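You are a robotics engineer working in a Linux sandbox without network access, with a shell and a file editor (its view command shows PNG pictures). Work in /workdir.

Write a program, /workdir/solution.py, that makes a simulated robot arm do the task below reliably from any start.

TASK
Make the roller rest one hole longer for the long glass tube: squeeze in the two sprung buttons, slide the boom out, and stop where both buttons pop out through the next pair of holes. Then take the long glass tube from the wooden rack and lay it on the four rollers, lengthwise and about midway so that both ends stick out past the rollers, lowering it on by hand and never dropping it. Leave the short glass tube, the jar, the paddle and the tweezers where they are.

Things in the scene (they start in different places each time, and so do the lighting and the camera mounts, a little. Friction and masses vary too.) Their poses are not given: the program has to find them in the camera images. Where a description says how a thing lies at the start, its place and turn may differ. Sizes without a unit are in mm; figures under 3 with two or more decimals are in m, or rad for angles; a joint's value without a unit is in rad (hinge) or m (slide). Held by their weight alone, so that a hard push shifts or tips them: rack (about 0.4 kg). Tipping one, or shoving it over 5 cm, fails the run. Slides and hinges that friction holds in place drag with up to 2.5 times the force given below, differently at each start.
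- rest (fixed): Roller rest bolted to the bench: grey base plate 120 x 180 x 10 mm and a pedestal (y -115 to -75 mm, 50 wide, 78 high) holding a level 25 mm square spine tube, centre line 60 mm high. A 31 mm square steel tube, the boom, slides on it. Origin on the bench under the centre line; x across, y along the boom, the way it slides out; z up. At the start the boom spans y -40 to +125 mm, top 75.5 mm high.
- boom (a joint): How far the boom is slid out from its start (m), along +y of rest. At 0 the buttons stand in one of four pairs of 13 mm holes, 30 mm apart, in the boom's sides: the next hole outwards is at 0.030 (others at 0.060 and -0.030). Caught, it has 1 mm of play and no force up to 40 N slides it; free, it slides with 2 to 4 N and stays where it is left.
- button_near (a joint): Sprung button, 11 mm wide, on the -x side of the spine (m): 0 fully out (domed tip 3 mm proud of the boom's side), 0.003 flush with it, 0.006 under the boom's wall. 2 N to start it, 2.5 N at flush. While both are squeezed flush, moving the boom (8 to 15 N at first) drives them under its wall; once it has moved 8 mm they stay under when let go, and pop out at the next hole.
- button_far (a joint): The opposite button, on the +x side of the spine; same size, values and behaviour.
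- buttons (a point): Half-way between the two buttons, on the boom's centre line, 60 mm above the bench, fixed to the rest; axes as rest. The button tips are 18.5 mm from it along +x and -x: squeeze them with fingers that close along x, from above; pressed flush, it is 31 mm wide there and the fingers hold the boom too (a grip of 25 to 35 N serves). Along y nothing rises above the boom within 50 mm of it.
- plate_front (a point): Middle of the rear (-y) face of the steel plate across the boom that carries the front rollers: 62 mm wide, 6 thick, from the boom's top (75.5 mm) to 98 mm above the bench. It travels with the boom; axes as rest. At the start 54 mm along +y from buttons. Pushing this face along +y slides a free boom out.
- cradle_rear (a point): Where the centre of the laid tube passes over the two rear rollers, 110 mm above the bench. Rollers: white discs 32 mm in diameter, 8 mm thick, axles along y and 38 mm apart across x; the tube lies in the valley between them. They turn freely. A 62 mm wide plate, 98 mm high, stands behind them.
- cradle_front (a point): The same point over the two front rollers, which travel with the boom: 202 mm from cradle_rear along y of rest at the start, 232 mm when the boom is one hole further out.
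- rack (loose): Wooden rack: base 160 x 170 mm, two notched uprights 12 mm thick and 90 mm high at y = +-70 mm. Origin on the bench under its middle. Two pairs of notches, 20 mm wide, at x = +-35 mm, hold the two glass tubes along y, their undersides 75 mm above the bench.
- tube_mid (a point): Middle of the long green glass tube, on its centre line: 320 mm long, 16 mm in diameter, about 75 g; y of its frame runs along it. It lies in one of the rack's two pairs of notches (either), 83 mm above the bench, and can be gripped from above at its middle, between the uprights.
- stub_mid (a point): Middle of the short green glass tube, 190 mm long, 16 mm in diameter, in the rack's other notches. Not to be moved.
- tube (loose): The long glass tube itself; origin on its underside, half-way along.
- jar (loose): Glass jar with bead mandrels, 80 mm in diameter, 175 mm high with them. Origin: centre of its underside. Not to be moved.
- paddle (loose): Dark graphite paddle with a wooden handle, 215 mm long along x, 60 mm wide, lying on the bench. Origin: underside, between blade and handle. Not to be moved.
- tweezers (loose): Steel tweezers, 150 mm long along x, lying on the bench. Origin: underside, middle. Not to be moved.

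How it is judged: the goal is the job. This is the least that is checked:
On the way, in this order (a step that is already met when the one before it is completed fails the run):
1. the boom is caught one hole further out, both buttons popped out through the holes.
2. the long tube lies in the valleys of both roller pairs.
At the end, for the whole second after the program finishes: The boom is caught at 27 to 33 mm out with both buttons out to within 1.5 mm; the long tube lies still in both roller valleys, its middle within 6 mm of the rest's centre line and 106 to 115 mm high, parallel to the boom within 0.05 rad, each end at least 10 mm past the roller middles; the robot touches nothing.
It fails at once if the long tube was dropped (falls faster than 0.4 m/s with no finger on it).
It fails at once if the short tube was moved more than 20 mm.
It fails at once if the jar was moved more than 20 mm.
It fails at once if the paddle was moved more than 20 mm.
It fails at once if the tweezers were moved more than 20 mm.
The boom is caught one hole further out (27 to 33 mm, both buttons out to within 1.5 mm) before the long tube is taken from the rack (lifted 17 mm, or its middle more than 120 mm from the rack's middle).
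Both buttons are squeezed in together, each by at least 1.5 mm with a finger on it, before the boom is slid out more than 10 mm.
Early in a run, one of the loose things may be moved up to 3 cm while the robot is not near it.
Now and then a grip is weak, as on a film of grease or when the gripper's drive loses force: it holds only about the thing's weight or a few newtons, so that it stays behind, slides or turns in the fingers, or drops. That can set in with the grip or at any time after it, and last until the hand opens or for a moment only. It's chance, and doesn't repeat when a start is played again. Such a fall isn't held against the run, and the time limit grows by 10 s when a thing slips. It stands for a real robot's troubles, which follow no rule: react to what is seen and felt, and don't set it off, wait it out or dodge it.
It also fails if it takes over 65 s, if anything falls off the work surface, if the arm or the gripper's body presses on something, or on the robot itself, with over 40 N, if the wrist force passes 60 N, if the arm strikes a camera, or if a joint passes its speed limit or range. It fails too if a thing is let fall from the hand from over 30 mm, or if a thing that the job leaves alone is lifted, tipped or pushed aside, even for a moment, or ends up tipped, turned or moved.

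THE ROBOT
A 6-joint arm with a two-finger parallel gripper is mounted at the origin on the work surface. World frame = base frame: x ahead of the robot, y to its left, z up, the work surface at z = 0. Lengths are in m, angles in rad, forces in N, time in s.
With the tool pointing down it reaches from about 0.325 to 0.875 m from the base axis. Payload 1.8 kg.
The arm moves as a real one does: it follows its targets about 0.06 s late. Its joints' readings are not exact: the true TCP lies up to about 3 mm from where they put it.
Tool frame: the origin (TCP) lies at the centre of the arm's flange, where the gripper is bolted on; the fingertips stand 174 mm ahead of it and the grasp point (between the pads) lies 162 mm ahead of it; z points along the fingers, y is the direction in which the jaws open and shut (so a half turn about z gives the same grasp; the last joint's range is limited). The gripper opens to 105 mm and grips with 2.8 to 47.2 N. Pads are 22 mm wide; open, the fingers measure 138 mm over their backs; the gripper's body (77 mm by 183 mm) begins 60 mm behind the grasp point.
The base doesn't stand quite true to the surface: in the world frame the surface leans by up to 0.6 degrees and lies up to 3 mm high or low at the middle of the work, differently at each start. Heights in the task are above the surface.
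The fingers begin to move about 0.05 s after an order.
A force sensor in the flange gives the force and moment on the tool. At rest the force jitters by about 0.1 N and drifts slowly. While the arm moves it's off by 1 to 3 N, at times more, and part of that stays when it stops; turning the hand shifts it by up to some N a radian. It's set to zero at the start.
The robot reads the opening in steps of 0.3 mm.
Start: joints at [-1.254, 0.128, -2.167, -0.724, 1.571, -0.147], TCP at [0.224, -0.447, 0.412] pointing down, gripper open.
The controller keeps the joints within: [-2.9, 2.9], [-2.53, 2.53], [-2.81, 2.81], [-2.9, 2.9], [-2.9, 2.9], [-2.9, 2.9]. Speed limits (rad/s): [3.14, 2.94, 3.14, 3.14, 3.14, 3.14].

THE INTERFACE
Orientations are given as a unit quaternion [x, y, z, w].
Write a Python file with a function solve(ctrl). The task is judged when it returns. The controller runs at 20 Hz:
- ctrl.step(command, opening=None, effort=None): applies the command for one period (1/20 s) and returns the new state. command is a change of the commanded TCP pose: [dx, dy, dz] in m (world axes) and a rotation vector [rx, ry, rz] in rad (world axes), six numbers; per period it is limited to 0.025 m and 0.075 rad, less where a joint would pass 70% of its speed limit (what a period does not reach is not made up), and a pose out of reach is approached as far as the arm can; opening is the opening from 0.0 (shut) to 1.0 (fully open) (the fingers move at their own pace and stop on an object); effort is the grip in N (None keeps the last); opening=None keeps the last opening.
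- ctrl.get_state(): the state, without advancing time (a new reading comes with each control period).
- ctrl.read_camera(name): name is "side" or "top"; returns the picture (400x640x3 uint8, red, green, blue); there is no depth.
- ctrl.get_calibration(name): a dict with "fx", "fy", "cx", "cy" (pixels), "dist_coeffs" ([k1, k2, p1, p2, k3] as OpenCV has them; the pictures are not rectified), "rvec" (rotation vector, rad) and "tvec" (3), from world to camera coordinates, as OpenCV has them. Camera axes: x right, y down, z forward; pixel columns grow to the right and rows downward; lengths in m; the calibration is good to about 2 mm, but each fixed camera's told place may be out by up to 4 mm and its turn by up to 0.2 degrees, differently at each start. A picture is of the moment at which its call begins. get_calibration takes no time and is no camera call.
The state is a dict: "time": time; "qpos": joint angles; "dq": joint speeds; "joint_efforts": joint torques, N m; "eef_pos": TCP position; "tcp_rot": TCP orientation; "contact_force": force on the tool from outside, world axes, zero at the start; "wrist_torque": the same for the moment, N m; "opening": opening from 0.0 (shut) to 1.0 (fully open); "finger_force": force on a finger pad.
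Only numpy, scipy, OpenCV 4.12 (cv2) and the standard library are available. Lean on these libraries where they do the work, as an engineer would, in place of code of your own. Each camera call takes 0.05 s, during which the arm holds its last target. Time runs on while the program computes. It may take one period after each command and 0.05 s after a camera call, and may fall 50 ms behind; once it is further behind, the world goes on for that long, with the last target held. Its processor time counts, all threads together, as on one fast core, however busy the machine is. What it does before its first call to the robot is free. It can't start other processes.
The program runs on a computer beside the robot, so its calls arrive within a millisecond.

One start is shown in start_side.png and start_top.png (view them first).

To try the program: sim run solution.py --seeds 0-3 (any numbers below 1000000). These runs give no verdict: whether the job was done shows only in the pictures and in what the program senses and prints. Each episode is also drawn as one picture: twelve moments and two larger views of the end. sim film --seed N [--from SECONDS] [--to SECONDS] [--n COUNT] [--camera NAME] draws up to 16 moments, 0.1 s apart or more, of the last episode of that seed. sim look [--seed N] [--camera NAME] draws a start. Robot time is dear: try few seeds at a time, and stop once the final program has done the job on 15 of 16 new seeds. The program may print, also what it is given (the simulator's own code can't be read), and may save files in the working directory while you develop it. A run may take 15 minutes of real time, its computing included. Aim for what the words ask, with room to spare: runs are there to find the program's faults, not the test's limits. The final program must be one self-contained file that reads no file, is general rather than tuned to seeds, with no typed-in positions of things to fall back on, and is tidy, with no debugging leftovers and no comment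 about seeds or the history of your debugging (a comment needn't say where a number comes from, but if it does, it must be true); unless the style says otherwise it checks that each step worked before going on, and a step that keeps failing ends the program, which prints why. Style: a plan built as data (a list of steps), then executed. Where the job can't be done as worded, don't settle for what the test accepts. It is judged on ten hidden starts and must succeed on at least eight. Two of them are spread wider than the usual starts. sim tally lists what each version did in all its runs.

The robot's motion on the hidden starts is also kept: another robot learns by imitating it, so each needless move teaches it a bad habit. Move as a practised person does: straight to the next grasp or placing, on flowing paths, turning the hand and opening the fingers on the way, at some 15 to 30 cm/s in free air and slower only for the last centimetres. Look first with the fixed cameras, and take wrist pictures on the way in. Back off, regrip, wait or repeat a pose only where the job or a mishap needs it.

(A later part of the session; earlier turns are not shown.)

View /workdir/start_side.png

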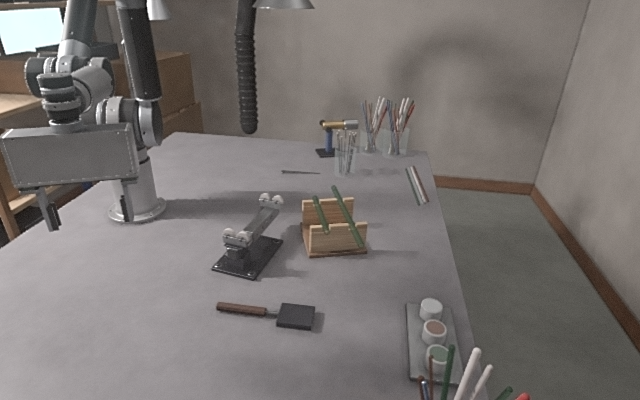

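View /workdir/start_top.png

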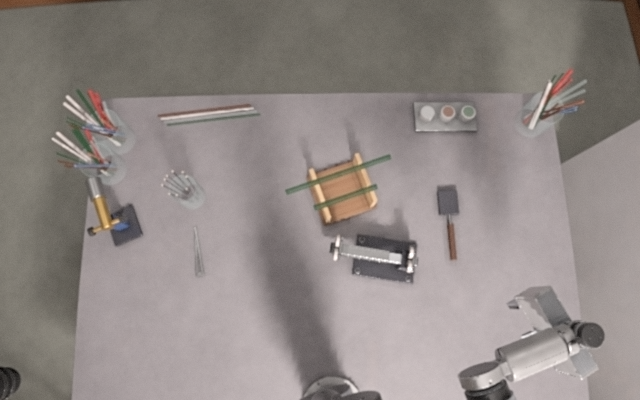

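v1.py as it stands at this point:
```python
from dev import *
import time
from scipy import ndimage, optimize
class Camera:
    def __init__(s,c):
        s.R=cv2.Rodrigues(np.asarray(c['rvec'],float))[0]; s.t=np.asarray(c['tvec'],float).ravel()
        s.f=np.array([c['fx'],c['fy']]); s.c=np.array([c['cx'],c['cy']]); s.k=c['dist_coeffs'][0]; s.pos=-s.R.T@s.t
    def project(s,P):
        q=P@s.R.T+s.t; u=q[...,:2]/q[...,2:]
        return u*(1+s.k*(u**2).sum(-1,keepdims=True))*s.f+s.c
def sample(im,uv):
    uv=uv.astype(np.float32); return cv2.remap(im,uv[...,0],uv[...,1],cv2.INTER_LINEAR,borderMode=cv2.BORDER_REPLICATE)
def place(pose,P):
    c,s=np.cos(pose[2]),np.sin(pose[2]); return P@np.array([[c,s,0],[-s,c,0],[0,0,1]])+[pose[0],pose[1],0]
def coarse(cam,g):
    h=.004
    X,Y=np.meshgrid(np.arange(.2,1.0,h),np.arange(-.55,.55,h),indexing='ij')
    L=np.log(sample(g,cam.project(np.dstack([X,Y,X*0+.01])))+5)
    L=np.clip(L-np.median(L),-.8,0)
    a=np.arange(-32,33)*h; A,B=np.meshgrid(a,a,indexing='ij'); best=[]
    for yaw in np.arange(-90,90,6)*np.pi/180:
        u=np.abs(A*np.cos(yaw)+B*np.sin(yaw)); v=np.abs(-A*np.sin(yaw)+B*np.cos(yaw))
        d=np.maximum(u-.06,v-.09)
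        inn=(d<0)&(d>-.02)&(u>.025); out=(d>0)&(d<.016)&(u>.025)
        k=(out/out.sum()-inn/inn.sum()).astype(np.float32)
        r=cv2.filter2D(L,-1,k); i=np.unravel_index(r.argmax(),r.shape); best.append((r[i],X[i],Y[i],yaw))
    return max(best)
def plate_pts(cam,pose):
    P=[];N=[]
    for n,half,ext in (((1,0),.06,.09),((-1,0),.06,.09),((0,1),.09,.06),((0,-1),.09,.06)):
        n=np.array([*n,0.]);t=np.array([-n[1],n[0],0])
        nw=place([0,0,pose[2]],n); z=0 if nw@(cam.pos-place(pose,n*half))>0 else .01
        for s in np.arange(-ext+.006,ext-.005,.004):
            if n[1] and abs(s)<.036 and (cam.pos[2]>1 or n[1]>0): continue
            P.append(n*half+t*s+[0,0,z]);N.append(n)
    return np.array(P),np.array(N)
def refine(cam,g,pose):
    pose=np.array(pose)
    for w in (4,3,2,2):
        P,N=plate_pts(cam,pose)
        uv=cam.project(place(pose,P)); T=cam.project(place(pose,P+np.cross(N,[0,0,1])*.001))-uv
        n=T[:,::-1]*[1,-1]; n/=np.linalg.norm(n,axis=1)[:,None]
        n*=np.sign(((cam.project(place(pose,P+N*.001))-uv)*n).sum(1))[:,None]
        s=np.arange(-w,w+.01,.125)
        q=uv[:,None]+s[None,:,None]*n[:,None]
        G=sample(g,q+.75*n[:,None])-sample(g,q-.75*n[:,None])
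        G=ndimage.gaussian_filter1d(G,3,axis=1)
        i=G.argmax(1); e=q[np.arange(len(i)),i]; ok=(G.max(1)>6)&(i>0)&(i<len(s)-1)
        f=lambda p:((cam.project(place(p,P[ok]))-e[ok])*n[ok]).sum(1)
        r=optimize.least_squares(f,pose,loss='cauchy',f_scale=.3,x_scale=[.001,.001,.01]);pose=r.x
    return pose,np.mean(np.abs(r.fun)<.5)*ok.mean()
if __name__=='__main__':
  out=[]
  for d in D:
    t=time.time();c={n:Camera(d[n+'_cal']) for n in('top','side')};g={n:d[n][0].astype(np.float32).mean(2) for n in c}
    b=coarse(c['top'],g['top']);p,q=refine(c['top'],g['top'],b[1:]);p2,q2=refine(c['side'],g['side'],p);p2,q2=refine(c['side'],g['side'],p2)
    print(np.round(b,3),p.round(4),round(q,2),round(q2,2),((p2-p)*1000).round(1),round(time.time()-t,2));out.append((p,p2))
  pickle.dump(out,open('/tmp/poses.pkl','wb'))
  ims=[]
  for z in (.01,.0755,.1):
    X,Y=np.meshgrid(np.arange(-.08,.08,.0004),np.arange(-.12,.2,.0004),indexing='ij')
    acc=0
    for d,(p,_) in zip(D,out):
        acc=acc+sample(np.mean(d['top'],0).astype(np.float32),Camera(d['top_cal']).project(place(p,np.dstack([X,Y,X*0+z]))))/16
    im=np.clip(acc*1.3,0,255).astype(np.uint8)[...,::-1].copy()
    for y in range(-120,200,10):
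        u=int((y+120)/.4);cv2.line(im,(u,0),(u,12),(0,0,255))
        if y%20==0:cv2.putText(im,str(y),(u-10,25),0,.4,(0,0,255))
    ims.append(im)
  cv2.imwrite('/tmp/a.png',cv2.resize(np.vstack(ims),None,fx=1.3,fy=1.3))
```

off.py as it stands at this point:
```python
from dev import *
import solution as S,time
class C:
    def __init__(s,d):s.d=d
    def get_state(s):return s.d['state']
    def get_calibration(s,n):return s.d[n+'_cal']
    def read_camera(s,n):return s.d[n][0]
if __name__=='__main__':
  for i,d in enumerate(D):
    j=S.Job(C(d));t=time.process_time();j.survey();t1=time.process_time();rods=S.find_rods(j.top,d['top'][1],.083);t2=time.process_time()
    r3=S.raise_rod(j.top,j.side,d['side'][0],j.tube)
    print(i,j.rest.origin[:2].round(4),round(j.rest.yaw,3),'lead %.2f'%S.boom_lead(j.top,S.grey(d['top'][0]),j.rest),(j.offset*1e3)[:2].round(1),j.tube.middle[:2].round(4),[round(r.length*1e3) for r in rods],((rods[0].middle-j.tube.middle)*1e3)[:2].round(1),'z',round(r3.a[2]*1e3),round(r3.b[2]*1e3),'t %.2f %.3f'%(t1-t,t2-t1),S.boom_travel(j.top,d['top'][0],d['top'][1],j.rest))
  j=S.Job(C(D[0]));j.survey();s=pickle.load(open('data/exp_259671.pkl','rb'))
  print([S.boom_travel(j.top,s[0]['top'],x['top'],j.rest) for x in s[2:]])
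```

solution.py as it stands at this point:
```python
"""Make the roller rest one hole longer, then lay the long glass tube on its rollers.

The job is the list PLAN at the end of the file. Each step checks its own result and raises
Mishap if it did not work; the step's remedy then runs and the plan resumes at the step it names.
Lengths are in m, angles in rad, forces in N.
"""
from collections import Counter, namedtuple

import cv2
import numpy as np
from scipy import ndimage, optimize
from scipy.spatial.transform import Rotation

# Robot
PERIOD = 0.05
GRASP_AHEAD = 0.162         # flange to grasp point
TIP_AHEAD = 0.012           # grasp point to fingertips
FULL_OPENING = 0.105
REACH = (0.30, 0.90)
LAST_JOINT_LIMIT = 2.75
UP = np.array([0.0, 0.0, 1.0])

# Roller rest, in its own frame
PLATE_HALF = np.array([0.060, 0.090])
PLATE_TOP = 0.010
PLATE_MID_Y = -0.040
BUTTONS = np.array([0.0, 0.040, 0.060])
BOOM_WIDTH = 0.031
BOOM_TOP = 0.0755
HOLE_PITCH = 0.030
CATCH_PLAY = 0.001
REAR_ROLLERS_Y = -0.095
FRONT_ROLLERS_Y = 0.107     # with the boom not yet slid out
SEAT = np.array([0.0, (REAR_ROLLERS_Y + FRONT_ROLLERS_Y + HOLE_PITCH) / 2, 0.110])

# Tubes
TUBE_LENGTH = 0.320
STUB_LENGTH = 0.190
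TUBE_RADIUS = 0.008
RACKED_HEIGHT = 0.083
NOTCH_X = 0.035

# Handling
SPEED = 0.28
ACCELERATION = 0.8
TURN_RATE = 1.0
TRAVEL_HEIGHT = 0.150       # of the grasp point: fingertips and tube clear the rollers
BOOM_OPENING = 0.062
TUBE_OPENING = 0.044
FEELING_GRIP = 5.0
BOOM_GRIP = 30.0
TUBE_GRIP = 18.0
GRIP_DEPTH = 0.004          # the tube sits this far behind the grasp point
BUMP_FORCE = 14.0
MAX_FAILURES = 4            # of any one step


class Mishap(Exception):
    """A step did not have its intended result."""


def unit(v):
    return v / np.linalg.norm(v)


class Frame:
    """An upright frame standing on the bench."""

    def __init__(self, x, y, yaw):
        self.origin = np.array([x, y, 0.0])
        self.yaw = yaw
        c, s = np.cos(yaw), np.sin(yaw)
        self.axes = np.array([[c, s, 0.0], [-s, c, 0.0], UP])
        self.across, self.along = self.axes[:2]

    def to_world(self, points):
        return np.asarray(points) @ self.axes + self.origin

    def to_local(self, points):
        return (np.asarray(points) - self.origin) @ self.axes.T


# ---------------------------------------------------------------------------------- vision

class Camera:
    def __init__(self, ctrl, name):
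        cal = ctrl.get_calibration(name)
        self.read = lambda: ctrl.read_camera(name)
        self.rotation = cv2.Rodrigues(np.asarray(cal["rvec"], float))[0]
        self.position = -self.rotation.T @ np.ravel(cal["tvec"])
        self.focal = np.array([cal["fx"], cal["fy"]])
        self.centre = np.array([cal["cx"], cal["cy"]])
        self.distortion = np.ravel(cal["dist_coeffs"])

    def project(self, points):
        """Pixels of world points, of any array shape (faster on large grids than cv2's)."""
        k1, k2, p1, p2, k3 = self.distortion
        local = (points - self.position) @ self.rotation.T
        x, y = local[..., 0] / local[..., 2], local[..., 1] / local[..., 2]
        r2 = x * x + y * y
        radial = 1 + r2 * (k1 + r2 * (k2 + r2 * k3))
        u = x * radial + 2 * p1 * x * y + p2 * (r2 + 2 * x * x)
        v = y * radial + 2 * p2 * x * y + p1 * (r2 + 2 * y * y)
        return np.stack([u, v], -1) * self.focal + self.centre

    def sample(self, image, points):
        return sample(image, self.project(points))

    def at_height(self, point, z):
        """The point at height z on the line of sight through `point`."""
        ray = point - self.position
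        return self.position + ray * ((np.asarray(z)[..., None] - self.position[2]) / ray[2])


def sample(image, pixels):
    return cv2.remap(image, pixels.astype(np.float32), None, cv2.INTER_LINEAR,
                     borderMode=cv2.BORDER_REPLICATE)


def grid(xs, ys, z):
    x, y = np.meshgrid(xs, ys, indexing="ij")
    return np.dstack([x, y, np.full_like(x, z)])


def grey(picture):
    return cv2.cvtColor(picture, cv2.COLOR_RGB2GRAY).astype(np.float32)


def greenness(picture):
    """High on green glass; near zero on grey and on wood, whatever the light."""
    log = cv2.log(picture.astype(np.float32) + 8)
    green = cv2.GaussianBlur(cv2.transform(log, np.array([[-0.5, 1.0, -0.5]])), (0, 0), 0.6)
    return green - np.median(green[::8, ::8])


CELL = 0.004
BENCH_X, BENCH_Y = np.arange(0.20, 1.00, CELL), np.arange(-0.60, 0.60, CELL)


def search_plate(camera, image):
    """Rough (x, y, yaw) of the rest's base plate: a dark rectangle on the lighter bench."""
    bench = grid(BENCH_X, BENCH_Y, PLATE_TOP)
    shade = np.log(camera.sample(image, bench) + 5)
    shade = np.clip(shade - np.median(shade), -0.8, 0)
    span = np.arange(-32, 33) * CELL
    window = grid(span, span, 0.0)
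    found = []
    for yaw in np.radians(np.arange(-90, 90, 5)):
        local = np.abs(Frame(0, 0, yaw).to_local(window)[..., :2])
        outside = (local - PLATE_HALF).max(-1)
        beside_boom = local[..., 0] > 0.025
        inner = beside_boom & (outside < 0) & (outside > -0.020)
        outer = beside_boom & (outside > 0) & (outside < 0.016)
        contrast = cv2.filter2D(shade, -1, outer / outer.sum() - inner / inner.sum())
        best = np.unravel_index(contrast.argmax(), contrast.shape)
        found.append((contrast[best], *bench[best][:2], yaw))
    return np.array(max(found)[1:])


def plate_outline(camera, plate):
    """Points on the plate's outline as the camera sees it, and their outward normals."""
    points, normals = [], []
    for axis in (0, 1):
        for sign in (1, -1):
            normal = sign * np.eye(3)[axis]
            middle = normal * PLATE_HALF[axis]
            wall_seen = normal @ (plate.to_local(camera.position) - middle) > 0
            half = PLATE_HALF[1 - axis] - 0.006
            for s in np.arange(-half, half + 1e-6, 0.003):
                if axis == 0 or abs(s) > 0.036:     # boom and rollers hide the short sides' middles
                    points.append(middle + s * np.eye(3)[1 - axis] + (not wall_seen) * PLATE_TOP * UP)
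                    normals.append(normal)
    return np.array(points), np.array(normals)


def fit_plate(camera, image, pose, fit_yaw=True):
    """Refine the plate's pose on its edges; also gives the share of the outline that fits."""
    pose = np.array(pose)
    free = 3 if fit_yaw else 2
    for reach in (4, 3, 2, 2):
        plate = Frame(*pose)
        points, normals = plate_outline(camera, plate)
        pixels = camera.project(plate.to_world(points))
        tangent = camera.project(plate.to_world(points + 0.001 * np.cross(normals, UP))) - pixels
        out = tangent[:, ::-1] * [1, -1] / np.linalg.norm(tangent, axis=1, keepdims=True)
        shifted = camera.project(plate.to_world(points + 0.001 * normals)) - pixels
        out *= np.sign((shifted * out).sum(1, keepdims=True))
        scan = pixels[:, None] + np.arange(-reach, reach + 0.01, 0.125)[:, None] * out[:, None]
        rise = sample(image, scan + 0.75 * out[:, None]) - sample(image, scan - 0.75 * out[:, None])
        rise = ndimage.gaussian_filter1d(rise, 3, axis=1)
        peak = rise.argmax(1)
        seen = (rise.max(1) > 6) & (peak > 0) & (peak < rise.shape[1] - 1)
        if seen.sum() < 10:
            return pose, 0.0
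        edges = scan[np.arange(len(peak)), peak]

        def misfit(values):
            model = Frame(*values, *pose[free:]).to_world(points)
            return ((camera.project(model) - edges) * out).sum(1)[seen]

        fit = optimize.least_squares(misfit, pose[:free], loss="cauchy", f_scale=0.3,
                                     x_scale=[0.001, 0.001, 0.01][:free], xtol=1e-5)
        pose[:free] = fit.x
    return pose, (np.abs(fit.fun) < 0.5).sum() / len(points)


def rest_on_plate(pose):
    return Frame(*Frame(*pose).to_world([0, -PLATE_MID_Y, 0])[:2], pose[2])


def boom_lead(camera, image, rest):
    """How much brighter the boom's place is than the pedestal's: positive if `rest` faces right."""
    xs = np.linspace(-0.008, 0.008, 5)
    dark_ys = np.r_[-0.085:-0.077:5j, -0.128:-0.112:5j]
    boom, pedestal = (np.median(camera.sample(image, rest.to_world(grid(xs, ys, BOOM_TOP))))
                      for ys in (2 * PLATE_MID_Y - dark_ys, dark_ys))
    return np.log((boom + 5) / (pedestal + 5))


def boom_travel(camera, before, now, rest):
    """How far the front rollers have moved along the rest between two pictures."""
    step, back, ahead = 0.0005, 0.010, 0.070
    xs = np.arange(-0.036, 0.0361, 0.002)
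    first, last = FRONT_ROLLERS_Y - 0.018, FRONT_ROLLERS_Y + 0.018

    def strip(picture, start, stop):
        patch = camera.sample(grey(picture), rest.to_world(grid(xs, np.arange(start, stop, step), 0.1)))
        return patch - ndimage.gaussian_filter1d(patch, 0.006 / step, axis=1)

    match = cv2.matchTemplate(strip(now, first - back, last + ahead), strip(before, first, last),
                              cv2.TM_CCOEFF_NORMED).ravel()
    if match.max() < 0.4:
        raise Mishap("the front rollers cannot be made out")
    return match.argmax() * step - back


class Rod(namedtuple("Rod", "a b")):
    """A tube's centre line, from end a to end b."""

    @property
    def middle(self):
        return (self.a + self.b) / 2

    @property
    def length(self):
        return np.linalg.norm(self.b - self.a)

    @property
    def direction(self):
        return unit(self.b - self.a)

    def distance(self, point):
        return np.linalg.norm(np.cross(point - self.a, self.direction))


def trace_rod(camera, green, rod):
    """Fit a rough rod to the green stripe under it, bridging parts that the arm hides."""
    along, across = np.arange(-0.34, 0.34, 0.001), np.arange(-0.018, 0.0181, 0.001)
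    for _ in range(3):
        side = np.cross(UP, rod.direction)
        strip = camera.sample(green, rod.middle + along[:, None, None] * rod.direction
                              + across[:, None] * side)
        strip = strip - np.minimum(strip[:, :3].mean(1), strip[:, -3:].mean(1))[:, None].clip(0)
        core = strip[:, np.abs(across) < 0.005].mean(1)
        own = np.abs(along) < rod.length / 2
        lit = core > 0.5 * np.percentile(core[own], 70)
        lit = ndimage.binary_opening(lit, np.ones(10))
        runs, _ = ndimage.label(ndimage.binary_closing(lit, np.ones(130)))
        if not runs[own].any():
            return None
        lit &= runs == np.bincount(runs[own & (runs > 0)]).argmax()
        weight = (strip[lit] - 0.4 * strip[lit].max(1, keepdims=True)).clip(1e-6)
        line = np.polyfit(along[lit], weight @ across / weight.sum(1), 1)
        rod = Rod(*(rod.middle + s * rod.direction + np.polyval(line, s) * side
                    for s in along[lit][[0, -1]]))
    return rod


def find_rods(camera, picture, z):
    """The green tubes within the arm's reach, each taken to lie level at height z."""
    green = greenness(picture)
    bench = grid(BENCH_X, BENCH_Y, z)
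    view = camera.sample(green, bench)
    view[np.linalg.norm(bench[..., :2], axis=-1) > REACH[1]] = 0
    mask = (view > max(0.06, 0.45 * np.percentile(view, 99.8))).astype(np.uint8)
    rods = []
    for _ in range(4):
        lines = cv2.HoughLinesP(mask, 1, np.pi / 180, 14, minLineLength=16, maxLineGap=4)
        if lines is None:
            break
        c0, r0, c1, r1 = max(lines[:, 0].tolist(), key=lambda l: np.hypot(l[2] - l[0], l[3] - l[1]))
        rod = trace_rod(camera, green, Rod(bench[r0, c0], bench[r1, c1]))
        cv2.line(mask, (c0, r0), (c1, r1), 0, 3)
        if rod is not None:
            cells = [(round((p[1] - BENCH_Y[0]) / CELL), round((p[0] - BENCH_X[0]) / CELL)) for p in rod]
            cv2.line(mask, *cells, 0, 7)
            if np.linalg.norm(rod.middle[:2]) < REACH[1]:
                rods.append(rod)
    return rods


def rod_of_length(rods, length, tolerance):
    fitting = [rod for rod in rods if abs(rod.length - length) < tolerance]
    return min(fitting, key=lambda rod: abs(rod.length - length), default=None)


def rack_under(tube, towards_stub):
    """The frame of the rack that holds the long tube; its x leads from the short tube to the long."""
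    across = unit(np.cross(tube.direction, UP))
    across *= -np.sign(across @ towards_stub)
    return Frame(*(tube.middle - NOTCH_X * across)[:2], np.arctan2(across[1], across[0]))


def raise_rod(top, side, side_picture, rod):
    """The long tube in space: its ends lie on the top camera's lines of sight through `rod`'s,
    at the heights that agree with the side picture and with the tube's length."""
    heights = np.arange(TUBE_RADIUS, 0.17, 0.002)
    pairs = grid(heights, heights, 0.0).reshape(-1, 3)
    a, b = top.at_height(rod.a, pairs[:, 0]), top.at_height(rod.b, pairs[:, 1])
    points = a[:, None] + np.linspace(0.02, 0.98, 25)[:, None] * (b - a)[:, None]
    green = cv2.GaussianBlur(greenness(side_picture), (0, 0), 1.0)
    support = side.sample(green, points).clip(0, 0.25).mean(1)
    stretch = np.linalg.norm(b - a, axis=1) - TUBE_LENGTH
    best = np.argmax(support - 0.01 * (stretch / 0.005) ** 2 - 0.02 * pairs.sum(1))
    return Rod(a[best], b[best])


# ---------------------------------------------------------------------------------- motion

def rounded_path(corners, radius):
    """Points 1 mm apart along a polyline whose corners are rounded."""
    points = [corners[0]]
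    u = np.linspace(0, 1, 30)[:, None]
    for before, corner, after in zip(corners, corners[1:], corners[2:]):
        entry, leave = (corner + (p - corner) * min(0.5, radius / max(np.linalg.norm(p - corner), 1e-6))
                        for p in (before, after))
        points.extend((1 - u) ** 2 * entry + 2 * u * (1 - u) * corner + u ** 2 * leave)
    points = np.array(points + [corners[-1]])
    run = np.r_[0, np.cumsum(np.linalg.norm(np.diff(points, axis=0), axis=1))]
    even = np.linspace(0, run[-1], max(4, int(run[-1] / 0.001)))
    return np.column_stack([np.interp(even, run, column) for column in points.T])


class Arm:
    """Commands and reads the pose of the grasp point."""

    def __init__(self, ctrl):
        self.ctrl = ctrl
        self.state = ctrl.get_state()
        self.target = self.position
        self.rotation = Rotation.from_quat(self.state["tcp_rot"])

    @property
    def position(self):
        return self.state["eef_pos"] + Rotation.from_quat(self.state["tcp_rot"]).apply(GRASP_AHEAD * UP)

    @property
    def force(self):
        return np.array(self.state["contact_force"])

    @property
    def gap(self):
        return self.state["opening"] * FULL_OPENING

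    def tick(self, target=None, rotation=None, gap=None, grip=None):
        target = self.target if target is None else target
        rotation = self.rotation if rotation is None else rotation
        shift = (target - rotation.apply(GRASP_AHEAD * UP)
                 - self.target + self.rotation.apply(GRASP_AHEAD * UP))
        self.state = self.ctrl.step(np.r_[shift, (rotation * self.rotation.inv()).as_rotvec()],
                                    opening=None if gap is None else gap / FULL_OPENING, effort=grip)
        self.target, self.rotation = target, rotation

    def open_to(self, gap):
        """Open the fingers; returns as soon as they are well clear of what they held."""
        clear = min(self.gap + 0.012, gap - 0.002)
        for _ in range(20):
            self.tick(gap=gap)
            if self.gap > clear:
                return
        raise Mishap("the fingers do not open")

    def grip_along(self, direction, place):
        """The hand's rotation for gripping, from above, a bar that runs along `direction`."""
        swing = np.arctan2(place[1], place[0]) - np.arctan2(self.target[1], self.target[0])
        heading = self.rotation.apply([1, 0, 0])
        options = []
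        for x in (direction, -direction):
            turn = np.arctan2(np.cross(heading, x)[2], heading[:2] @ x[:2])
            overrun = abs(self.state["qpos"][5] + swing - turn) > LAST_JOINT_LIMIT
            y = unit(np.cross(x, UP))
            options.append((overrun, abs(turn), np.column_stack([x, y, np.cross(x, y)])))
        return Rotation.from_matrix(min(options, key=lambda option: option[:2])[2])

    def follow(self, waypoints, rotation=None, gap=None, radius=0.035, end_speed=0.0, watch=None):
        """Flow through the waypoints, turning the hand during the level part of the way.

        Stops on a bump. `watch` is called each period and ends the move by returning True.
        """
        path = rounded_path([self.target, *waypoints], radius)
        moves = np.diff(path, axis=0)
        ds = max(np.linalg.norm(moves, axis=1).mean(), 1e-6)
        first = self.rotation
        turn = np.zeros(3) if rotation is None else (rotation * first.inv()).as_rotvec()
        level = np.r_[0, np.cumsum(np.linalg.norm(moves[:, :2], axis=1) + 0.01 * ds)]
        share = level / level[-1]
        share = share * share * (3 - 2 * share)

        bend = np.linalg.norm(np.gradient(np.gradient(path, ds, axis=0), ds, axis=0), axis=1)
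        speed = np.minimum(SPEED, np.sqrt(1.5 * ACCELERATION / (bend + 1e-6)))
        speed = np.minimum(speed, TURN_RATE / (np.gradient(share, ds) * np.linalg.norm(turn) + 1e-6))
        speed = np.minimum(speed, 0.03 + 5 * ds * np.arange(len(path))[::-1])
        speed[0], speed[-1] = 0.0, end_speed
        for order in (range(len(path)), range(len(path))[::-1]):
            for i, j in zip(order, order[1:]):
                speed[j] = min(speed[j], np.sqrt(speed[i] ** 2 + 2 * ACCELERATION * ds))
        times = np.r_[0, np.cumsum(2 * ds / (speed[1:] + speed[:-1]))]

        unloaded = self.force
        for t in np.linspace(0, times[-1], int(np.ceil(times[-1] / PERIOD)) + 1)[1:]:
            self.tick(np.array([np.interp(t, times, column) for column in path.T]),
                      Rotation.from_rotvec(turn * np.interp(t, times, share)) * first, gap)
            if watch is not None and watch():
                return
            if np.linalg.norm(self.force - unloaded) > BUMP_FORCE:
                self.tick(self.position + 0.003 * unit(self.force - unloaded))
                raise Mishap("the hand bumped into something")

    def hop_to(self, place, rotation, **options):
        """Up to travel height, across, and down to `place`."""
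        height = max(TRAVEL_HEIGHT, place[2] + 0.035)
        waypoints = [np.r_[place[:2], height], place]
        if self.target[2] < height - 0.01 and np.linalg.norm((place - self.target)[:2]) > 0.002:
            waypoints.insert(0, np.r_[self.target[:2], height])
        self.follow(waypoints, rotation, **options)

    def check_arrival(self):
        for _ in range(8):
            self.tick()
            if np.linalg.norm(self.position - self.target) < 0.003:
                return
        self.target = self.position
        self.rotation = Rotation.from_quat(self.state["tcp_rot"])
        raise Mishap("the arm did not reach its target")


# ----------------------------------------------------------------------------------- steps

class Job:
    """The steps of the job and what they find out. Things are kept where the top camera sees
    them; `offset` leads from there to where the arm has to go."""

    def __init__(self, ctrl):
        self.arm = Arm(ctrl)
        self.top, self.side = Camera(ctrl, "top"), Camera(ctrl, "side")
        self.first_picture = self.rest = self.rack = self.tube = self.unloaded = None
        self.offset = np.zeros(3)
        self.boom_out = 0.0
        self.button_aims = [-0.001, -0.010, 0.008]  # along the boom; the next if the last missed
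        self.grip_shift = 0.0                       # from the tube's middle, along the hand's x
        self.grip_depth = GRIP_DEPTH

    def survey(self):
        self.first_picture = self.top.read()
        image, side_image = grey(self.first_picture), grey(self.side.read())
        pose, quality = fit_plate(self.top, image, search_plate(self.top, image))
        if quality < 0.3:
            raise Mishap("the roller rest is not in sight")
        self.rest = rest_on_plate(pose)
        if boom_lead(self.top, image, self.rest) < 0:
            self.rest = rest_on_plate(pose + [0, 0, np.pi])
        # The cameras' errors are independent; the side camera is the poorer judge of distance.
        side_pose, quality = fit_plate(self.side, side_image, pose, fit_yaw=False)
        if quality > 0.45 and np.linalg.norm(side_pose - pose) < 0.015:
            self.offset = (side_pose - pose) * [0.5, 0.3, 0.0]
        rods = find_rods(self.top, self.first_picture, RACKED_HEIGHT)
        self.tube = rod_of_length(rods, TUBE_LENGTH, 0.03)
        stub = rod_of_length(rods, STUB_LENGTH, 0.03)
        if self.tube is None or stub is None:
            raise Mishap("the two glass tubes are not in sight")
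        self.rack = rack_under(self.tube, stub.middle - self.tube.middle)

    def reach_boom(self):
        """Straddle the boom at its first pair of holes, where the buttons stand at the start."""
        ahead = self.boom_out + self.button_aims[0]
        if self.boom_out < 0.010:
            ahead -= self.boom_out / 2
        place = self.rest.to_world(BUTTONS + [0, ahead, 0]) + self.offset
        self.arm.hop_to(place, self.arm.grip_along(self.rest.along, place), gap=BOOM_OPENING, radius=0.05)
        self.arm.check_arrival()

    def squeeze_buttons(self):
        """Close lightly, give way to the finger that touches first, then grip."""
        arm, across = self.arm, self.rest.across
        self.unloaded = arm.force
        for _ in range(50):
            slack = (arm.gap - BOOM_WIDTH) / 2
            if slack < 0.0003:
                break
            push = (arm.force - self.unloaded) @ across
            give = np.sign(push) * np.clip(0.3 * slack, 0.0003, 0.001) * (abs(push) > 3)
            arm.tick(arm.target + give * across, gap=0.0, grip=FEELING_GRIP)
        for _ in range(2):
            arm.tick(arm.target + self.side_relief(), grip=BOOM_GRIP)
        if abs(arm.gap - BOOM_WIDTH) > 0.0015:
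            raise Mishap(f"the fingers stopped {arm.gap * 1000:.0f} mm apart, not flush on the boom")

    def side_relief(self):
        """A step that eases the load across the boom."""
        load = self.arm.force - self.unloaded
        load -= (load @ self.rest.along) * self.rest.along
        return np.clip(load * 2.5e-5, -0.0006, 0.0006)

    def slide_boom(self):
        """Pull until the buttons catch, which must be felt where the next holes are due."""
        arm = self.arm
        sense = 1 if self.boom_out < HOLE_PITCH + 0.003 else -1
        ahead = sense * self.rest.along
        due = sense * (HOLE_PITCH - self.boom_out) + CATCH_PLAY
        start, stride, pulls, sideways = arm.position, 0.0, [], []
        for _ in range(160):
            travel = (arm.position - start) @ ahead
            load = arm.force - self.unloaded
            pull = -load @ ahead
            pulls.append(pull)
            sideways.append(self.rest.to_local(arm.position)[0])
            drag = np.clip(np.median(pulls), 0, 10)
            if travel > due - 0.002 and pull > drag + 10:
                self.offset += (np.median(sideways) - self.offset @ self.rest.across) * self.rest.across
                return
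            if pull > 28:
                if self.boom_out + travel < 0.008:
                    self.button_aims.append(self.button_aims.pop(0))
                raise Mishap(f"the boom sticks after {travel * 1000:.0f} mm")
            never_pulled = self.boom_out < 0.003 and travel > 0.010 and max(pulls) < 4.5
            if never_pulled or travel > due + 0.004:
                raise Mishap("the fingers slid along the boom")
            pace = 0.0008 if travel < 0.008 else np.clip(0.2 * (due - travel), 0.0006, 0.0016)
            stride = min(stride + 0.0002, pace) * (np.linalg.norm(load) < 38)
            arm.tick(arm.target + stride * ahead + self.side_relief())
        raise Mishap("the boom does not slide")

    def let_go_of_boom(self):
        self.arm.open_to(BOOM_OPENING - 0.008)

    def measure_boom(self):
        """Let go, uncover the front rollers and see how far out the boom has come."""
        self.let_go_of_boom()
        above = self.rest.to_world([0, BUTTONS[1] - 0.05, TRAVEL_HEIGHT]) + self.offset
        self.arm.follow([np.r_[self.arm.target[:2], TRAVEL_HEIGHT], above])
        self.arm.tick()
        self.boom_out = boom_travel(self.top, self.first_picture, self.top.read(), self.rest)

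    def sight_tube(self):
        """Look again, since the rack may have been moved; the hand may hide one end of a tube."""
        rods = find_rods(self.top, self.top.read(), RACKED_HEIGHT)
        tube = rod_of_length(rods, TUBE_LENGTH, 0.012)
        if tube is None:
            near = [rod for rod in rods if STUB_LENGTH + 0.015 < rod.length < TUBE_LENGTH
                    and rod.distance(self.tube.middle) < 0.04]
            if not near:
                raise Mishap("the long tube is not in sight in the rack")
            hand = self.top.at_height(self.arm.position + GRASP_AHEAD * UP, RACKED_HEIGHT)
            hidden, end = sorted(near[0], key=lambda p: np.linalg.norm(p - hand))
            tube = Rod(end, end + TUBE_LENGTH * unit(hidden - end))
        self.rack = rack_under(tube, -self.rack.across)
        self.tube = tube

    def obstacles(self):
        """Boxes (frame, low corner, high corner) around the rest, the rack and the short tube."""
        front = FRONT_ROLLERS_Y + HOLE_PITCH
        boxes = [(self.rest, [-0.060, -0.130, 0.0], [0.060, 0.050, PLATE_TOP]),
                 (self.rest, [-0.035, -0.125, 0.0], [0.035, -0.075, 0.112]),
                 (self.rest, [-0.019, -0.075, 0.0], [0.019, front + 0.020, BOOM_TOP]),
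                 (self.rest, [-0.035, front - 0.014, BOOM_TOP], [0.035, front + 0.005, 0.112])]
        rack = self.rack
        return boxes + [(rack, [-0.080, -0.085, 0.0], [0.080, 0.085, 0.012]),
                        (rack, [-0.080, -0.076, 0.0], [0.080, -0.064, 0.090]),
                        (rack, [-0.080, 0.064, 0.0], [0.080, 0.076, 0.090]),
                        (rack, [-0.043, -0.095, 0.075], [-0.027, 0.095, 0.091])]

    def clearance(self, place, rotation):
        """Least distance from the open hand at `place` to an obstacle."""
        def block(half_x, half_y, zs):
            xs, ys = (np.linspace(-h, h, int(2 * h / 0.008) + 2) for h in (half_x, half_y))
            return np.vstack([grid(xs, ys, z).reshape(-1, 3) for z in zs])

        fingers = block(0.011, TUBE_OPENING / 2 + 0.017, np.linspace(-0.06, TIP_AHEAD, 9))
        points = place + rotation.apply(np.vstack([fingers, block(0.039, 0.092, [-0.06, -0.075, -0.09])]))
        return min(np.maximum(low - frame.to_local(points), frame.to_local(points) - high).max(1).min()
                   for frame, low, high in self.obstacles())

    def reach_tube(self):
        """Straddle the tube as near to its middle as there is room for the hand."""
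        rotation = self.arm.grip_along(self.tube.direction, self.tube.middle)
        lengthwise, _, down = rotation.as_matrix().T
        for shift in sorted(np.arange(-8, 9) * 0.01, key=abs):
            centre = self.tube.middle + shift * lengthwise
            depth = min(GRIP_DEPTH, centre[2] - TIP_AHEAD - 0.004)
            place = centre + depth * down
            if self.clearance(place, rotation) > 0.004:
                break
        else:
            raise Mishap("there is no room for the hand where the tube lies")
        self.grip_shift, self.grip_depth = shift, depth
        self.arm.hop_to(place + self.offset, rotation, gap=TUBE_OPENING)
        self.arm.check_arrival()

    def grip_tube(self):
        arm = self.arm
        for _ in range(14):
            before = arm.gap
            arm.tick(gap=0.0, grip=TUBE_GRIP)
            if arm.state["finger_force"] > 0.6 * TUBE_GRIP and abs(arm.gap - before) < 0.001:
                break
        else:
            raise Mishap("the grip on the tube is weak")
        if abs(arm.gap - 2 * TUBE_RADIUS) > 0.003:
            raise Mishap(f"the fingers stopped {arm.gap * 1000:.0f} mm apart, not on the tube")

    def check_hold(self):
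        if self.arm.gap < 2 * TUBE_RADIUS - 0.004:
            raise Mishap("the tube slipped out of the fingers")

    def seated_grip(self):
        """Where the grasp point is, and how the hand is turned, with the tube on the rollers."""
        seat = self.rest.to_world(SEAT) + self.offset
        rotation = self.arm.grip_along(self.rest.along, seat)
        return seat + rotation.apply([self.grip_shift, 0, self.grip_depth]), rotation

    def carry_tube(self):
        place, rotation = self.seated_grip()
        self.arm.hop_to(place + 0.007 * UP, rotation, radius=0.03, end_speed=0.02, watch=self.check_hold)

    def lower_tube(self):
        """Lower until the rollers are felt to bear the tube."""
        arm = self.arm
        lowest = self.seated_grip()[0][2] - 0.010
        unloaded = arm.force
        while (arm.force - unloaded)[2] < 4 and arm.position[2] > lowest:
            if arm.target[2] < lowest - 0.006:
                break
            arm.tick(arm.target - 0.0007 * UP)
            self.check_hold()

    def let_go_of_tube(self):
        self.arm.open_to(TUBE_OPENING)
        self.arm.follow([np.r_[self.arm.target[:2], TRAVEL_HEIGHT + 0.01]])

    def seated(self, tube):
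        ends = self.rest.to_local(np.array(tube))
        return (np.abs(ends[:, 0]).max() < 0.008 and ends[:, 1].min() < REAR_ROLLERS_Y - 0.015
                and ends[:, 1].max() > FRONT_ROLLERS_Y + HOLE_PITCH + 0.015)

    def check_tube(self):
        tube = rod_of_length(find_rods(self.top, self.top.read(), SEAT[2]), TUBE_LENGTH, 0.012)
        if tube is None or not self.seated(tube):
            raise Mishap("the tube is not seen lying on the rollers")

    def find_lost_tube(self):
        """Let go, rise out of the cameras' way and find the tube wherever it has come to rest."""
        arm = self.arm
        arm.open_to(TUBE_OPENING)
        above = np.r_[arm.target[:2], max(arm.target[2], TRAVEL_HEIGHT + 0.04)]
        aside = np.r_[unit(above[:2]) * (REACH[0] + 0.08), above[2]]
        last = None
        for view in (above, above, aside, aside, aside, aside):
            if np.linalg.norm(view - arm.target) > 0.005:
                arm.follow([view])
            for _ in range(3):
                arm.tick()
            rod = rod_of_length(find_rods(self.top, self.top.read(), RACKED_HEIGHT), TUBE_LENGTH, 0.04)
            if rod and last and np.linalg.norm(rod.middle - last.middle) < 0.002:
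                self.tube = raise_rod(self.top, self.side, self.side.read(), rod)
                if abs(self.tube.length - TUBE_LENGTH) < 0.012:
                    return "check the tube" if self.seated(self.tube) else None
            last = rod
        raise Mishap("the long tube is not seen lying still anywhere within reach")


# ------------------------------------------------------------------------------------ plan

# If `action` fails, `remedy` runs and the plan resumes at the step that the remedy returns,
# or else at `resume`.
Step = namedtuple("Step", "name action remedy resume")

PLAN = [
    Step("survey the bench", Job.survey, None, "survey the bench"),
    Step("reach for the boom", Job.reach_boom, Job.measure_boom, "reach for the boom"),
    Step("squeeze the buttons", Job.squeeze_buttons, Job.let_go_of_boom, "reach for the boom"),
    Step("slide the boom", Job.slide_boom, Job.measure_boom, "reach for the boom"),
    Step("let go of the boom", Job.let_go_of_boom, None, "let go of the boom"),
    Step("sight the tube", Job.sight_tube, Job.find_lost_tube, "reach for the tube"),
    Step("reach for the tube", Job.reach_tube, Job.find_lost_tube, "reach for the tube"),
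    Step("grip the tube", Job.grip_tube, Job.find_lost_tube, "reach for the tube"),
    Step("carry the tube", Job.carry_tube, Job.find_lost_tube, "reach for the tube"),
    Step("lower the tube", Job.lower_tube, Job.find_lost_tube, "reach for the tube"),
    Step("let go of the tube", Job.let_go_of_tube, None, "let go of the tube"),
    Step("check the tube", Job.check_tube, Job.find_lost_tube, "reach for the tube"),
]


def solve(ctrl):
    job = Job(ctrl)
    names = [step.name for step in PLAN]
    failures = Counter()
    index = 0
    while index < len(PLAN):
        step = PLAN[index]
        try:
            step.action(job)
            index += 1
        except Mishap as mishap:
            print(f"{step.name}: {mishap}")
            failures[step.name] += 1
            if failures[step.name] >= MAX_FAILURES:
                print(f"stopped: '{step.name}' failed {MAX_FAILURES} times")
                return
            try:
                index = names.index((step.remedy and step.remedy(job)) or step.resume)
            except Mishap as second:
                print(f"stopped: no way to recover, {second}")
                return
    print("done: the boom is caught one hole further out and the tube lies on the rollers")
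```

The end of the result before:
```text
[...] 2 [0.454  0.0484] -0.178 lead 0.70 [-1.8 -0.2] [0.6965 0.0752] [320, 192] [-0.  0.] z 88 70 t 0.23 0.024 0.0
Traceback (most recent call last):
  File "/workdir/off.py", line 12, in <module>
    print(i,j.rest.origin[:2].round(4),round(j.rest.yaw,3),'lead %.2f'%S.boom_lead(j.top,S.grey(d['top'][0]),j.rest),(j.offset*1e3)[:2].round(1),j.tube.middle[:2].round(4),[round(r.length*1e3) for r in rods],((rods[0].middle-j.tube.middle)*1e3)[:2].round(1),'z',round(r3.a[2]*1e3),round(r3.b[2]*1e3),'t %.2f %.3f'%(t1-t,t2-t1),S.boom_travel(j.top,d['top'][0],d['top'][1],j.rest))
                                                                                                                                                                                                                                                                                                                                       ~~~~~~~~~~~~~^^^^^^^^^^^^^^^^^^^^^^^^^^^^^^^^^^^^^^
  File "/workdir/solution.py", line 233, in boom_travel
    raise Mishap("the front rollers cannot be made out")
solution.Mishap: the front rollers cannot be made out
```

```bash
cd /workdir; cat > ov.py <<'E'
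from off import *
o=[]
for i,d in enumerate(D):
    j=S.Job(C(d));j.survey()
    im=j.top.sample(d['top'][0],j.rest.to_world(S.grid(np.arange(-.08,.08,.0008),np.arange(-.16,.2,.0008),.1)))[...,::-1].copy()
    for y in(-.095,.107):
        for x in(-.019,.019):cv2.circle(im,(int((y+.16)/.0008),int((x+.08)/.0008)),2,(0,0,255),-1)
    cv2.putText(im,'%d %.2f'%(i,S.boom_lead(j.top,S.grey(d['top'][0]),j.rest)),(5,20),0,.6,(0,255,255));o.append(im)
cv2.imwrite('/tmp/a.png',np.vstack([np.hstack(o[i:i+4]) for i in range(0,16,4)]))
E
python3 ov.py
```

View /tmp/a.png

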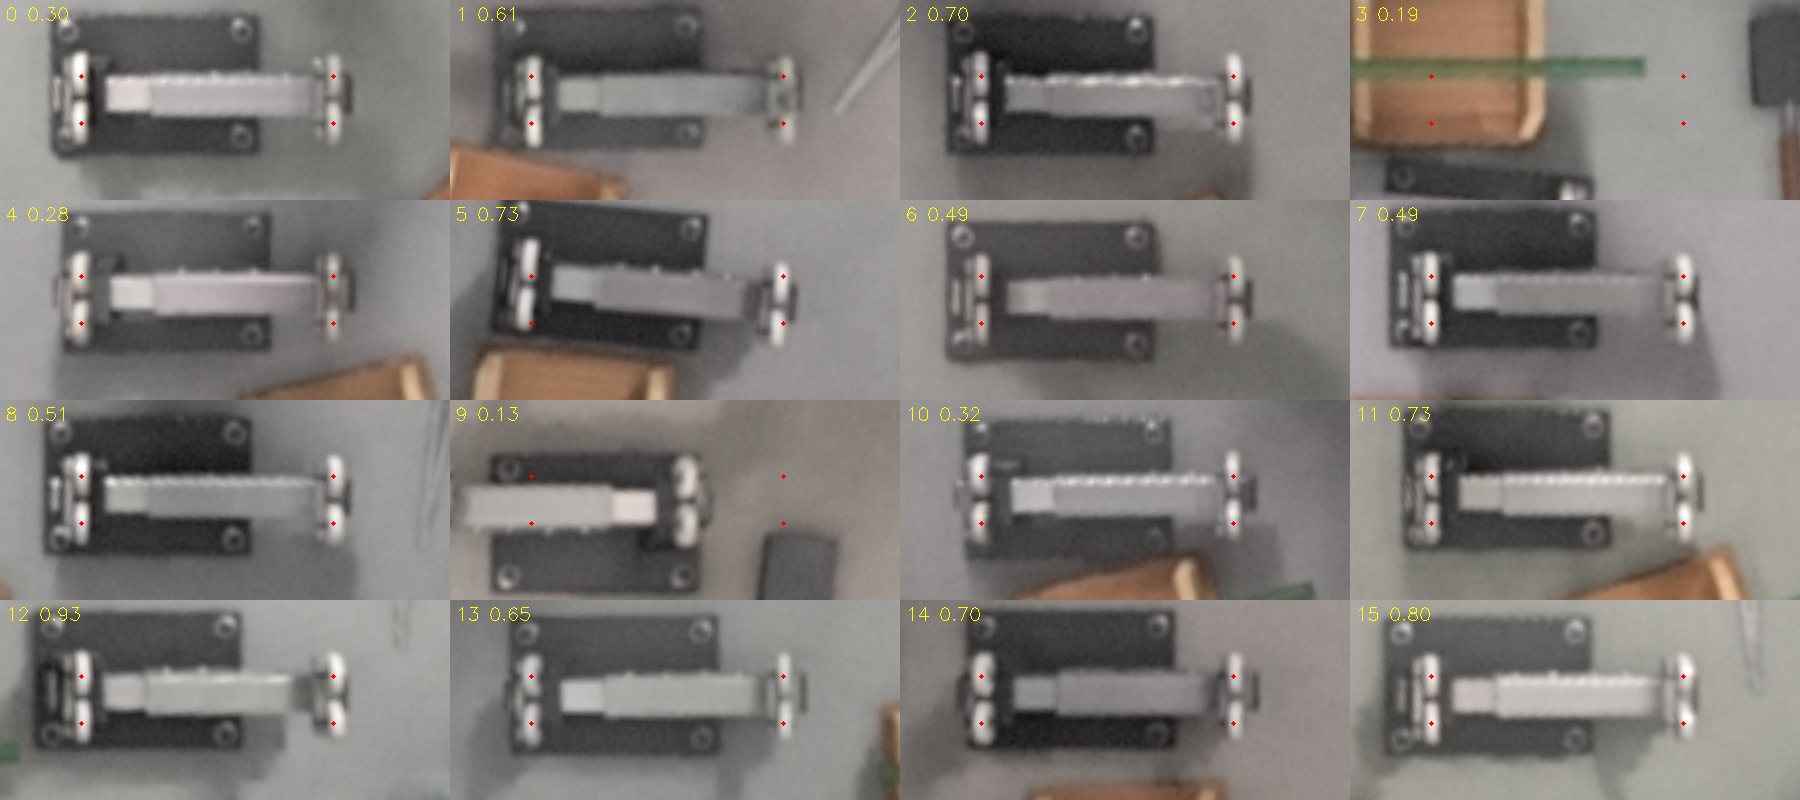

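```bash
cd /workdir; python3 - <<'E'
import re
s=open('solution.py').read()
s=s.replace('''def grey(picture):
    return cv2.cvtColor(picture, cv2.COLOR_RGB2GRAY).astype(np.float32)
''','''def brightness(picture):
    """Weighted towards red, so that the wooden rack does not look dark."""
    return cv2.transform(picture.astype(np.float32), np.array([[0.8, 0.2, 0.0]]))
''').replace("grey(","brightness(")
a=s.index('def search_plate');b=s.index('def plate_outline')
s=s[:a]+'''def search_plate(camera, image):
    """A few rough poses (x, y, yaw) for the rest's base plate: a dark rectangle on the bench."""
    bench = grid(BENCH_X, BENCH_Y, PLATE_TOP)
    shade = np.log(camera.sample(image, bench) + 5)
    shade = np.clip(shade - np.median(shade), -0.8, 0)
    span = np.arange(-32, 33) * CELL
    window = grid(span, span, 0.0)
    yaws = np.radians(np.arange(-90, 90, 6))
    contrast = []
    for yaw in yaws:
        local = np.abs(Frame(0, 0, yaw).to_local(window)[..., :2])
        outside = (local - PLATE_HALF).max(-1)
        beside_boom = local[..., 0] > 0.025
        inner = beside_boom & (outside < 0) & (outside > -0.020)
        outer = beside_boom & (outside > 0) & (outside < 0.016)
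        contrast.append(cv2.filter2D(shade, -1, outer / outer.sum() - inner / inner.sum()))
    contrast = np.array(contrast)
    best, poses = contrast.max(0), []
    for _ in range(3):
        row, column = np.unravel_index(best.argmax(), best.shape)
        poses.append(np.r_[bench[row, column, :2], yaws[contrast[:, row, column].argmax()]])
        cv2.circle(best, (int(column), int(row)), 6, -1.0, -1)
    return poses


def light_dark_pairs(camera, plate):
    """Pairs of points on and around the rest (plate frame) of which the first looks lighter."""
    points, normals = plate_outline(camera, plate)
    pairs = list(zip(points + 0.003 * normals, points - 0.003 * normals))
    on_rest = []
    for side in (1, -1):
        for x in side * np.linspace(0.009, 0.029, 6):
            on_rest += [([x, y, 0.107], [x, y + dy, 0.107])
                        for y in (REAR_ROLLERS_Y, FRONT_ROLLERS_Y) for dy in (-0.009, 0.009)]
        on_rest += [([side * 0.010, y, BOOM_TOP], [side * 0.024, y, BOOM_TOP])
                    for y in np.linspace(-0.068, 0.025, 16)]
    on_rest += [([x, -0.069, BOOM_TOP], [x, -0.081, BOOM_TOP]) for x in np.linspace(-0.009, 0.009, 10)]
    return np.concatenate([pairs, np.array(on_rest) - [0, PLATE_MID_Y, 0]])


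def match_rest(camera, image, rough_poses):
    """The plate pose near the rough ones, facing either way, that best explains the whole rest."""
    log = np.log(image + 5)
    span = np.arange(-7, 8) * 0.002
    shifts = grid(span, span, 0.0).reshape(-1, 3)
    found = []
    for x, y, rough_yaw in rough_poses:
        centre = np.array([x, y, 0.04])
        pixel_shifts = camera.project(centre + shifts) - camera.project(centre)
        for facing in (rough_yaw, rough_yaw + np.pi):
            pairs = light_dark_pairs(camera, Frame(x, y, facing))
            for yaw in facing + np.arange(-6, 7) * 0.025:
                pixels = camera.project(Frame(x, y, yaw).to_world(pairs))
                light, dark = (sample(log, pixels[:, i] + pixel_shifts[:, None]) for i in (0, 1))
                score = np.tanh((light - dark) / 0.4).mean(1)
                found.append((score.max(), *(centre + shifts[score.argmax()])[:2], yaw))
    return np.array(max(found)[1:])


'''+s[b:]
a=s.index('def rest_on_plate');b=s.index('def boom_travel')
s=s[:a]+s[b:]
s=s.replace("for reach in (4, 3, 2, 2):","for reach in (2, 1.5, 1.5) if fit_yaw else (4, 3, 2, 1.5):")
s=s.replace('''        pose, quality = fit_plate(self.top, image, search_plate(self.top, image))
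''','''        pose, quality = fit_plate(self.top, image, match_rest(self.top, image, search_plate(self.top, image)))
''')
s=s.replace('''        self.rest = rest_on_plate(pose)
        if boom_lead(self.top, image, self.rest) < 0:
            self.rest = rest_on_plate(pose + [0, 0, np.pi])
''','''        self.rest = Frame(*Frame(*pose).to_world([0, -PLATE_MID_Y, 0])[:2], pose[2])
''')
open('solution.py','w').write(s)
s=open('off.py').read()
s=s.replace("'lead %.2f'%S.boom_lead(j.top,S.grey(d['top'][0]),j.rest)","diag(j,d)")
s=s.replace("if __name__",'''def diag(j,d):
    im=S.brightness(d['top'][0]);m=S.match_rest(j.top,im,S.search_plate(j.top,im));p,q=S.fit_plate(j.top,im,m)
    p2,q2=S.fit_plate(j.side,S.brightness(d['side'][0]),p,False)
    return '%s q %.2f %.2f'%(((p-m)*1e3).round(0),q,q2)
if __name__''')
open('off.py','w').write(s)
E
sed -i "s/'%d %.2f'%(i,S.boom_lead(j.top,S.grey(d\['top'\]\[0\]),j.rest))/str(i)/" ov.py; python3 off.py; python3 ov.py
```

View /tmp/a.png

```text
0 [ 0.4527 -0.0329] -0.213 [ 0.  0. -4.] q 0.74 0.65 [-3.6  1.1] [0.6934 0.1955] [319, 189, 282] [ 0.2 -0.3] z 84 80 t 0.59 0.044 0.0
1 [0.5027 0.1424] 0.19 [  0.  -1. -20.] q 0.57 0.25 [0. 0.] [0.6363 0.0471] [317, 186] [ 0.  -0.6] z 70 64 t 0.54 0.036 0.0
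2 [0.454  0.0484] -0.177 [ 1. -1.  7.] q 0.72 0.59 [-1.8 -0.2] [0.6965 0.0752] [320, 192] [-0.  0.] z 88 70 t 0.54 0.036 0.0
3 [ 0.4896 -0.0769] -0.182 [ 0. -0.  3.] q 0.61 0.59 [-1.   1.8] [ 0.6107 -0.0904] [318, 188] [0.  0.2] z 84 86 t 0.54 0.037 0.0
4 [ 0.4953 -0.101 ] 0.035 [  1.   1. -15.] q 0.77 0.53 [ 0.4 -1.3] [0.686  0.0322] [315, 187] [ 0.1 -0.1] z 96 36 t 0.53 0.039 0.0
5 [0.4907 0.0306] -0.098 [1. 1. 2.] q 0.78 0.46 [0.3 0.1] [ 0.6709 -0.0433] [316, 190] [0.1 1. ] z 82 82 t 0.48 0.034 0.0
6 [0.4309 0.0514] -0.05 [-1. -1. -0.] q 0.76 0.59 [0.1 2.9] [0.6864 0.047 ] [321, 193] [ 0.1 -0.1] z 92 88 t 0.41 0.028 0.0
7 [0.5133 0.1024] -0.117 [  1.   1. -13.] q 0.82 0.61 [-2.   1.8] [0.6556 0.0058] [320, 188] [-0.  -0.3] z 90 88 t 0.42 0.038 0.0
8 [0.458  0.1289] 0.13 [ 1. -1.  0.] q 0.69 0.62 [-1.  -0.7] [ 0.655  -0.1313] [318, 191] [ 0. -0.] z 84 84 t 0.52 0.039 0.0
9 [ 0.5663 -0.1481] 0.12 [-1.  0. -5.] q 0.84 0.58 [-4.1  0.1] [0.6078 0.196 ] [316, 190] [-0. -0.] z 112 82 t 0.50 0.035 0.0
10 [ 0.416  -0.1507] -0.169 [ -1.  -0. -10.] q 0.59 0.55 [-2.   3.1] [ 0.5315 -0.156 ] [321, 189] [-0.1  0.7] z 92 90 t 0.51 0.037 0.0
11 [ 0.4991 -0.0489] -0.207 [ 1. -0.  2.] q 0.59 0.61 [2.  0.5] [0.6426 0.0125] [318, 189] [ 0.1 -0.5] z 80 58 t 0.51 0.037 0.0
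12 [0.5227 0.1798] -0.143 [  1.   0. -13.] q 0.81 0.44 [0. 0.] [ 0.5401 -0.131 ] [321, 187, 276] [0.  0.5] z 92 90 t 0.44 0.035 0.0
13 [ 0.4798 -0.0849] 0.012 [  0.  -1. -13.] q 0.86 0.68 [-3.4  1.2] [0.6029 0.201 ] [319, 192] [0. 0.] z 106 84 t 0.39 0.027 0.0
14 [ 0.546  -0.1062] 0.159 [ 0.  0. -0.] q 0.92 0.57 [-0.1 -2. ] [ 0.6796 -0.0731] [317, 189] [-0.  -0.1] z 88 22 t 0.37 0.031 0.0
15 [0.4655 0.1632] -0.205 [-1.  0.  4.] q 0.69 0.49 [-0.1 -1.3] [ 0.5576 -0.0795] [319, 190] [0.2 0.7] z 78 82 t 0.36 0.026 0.0
[np.float64(0.031)]
```

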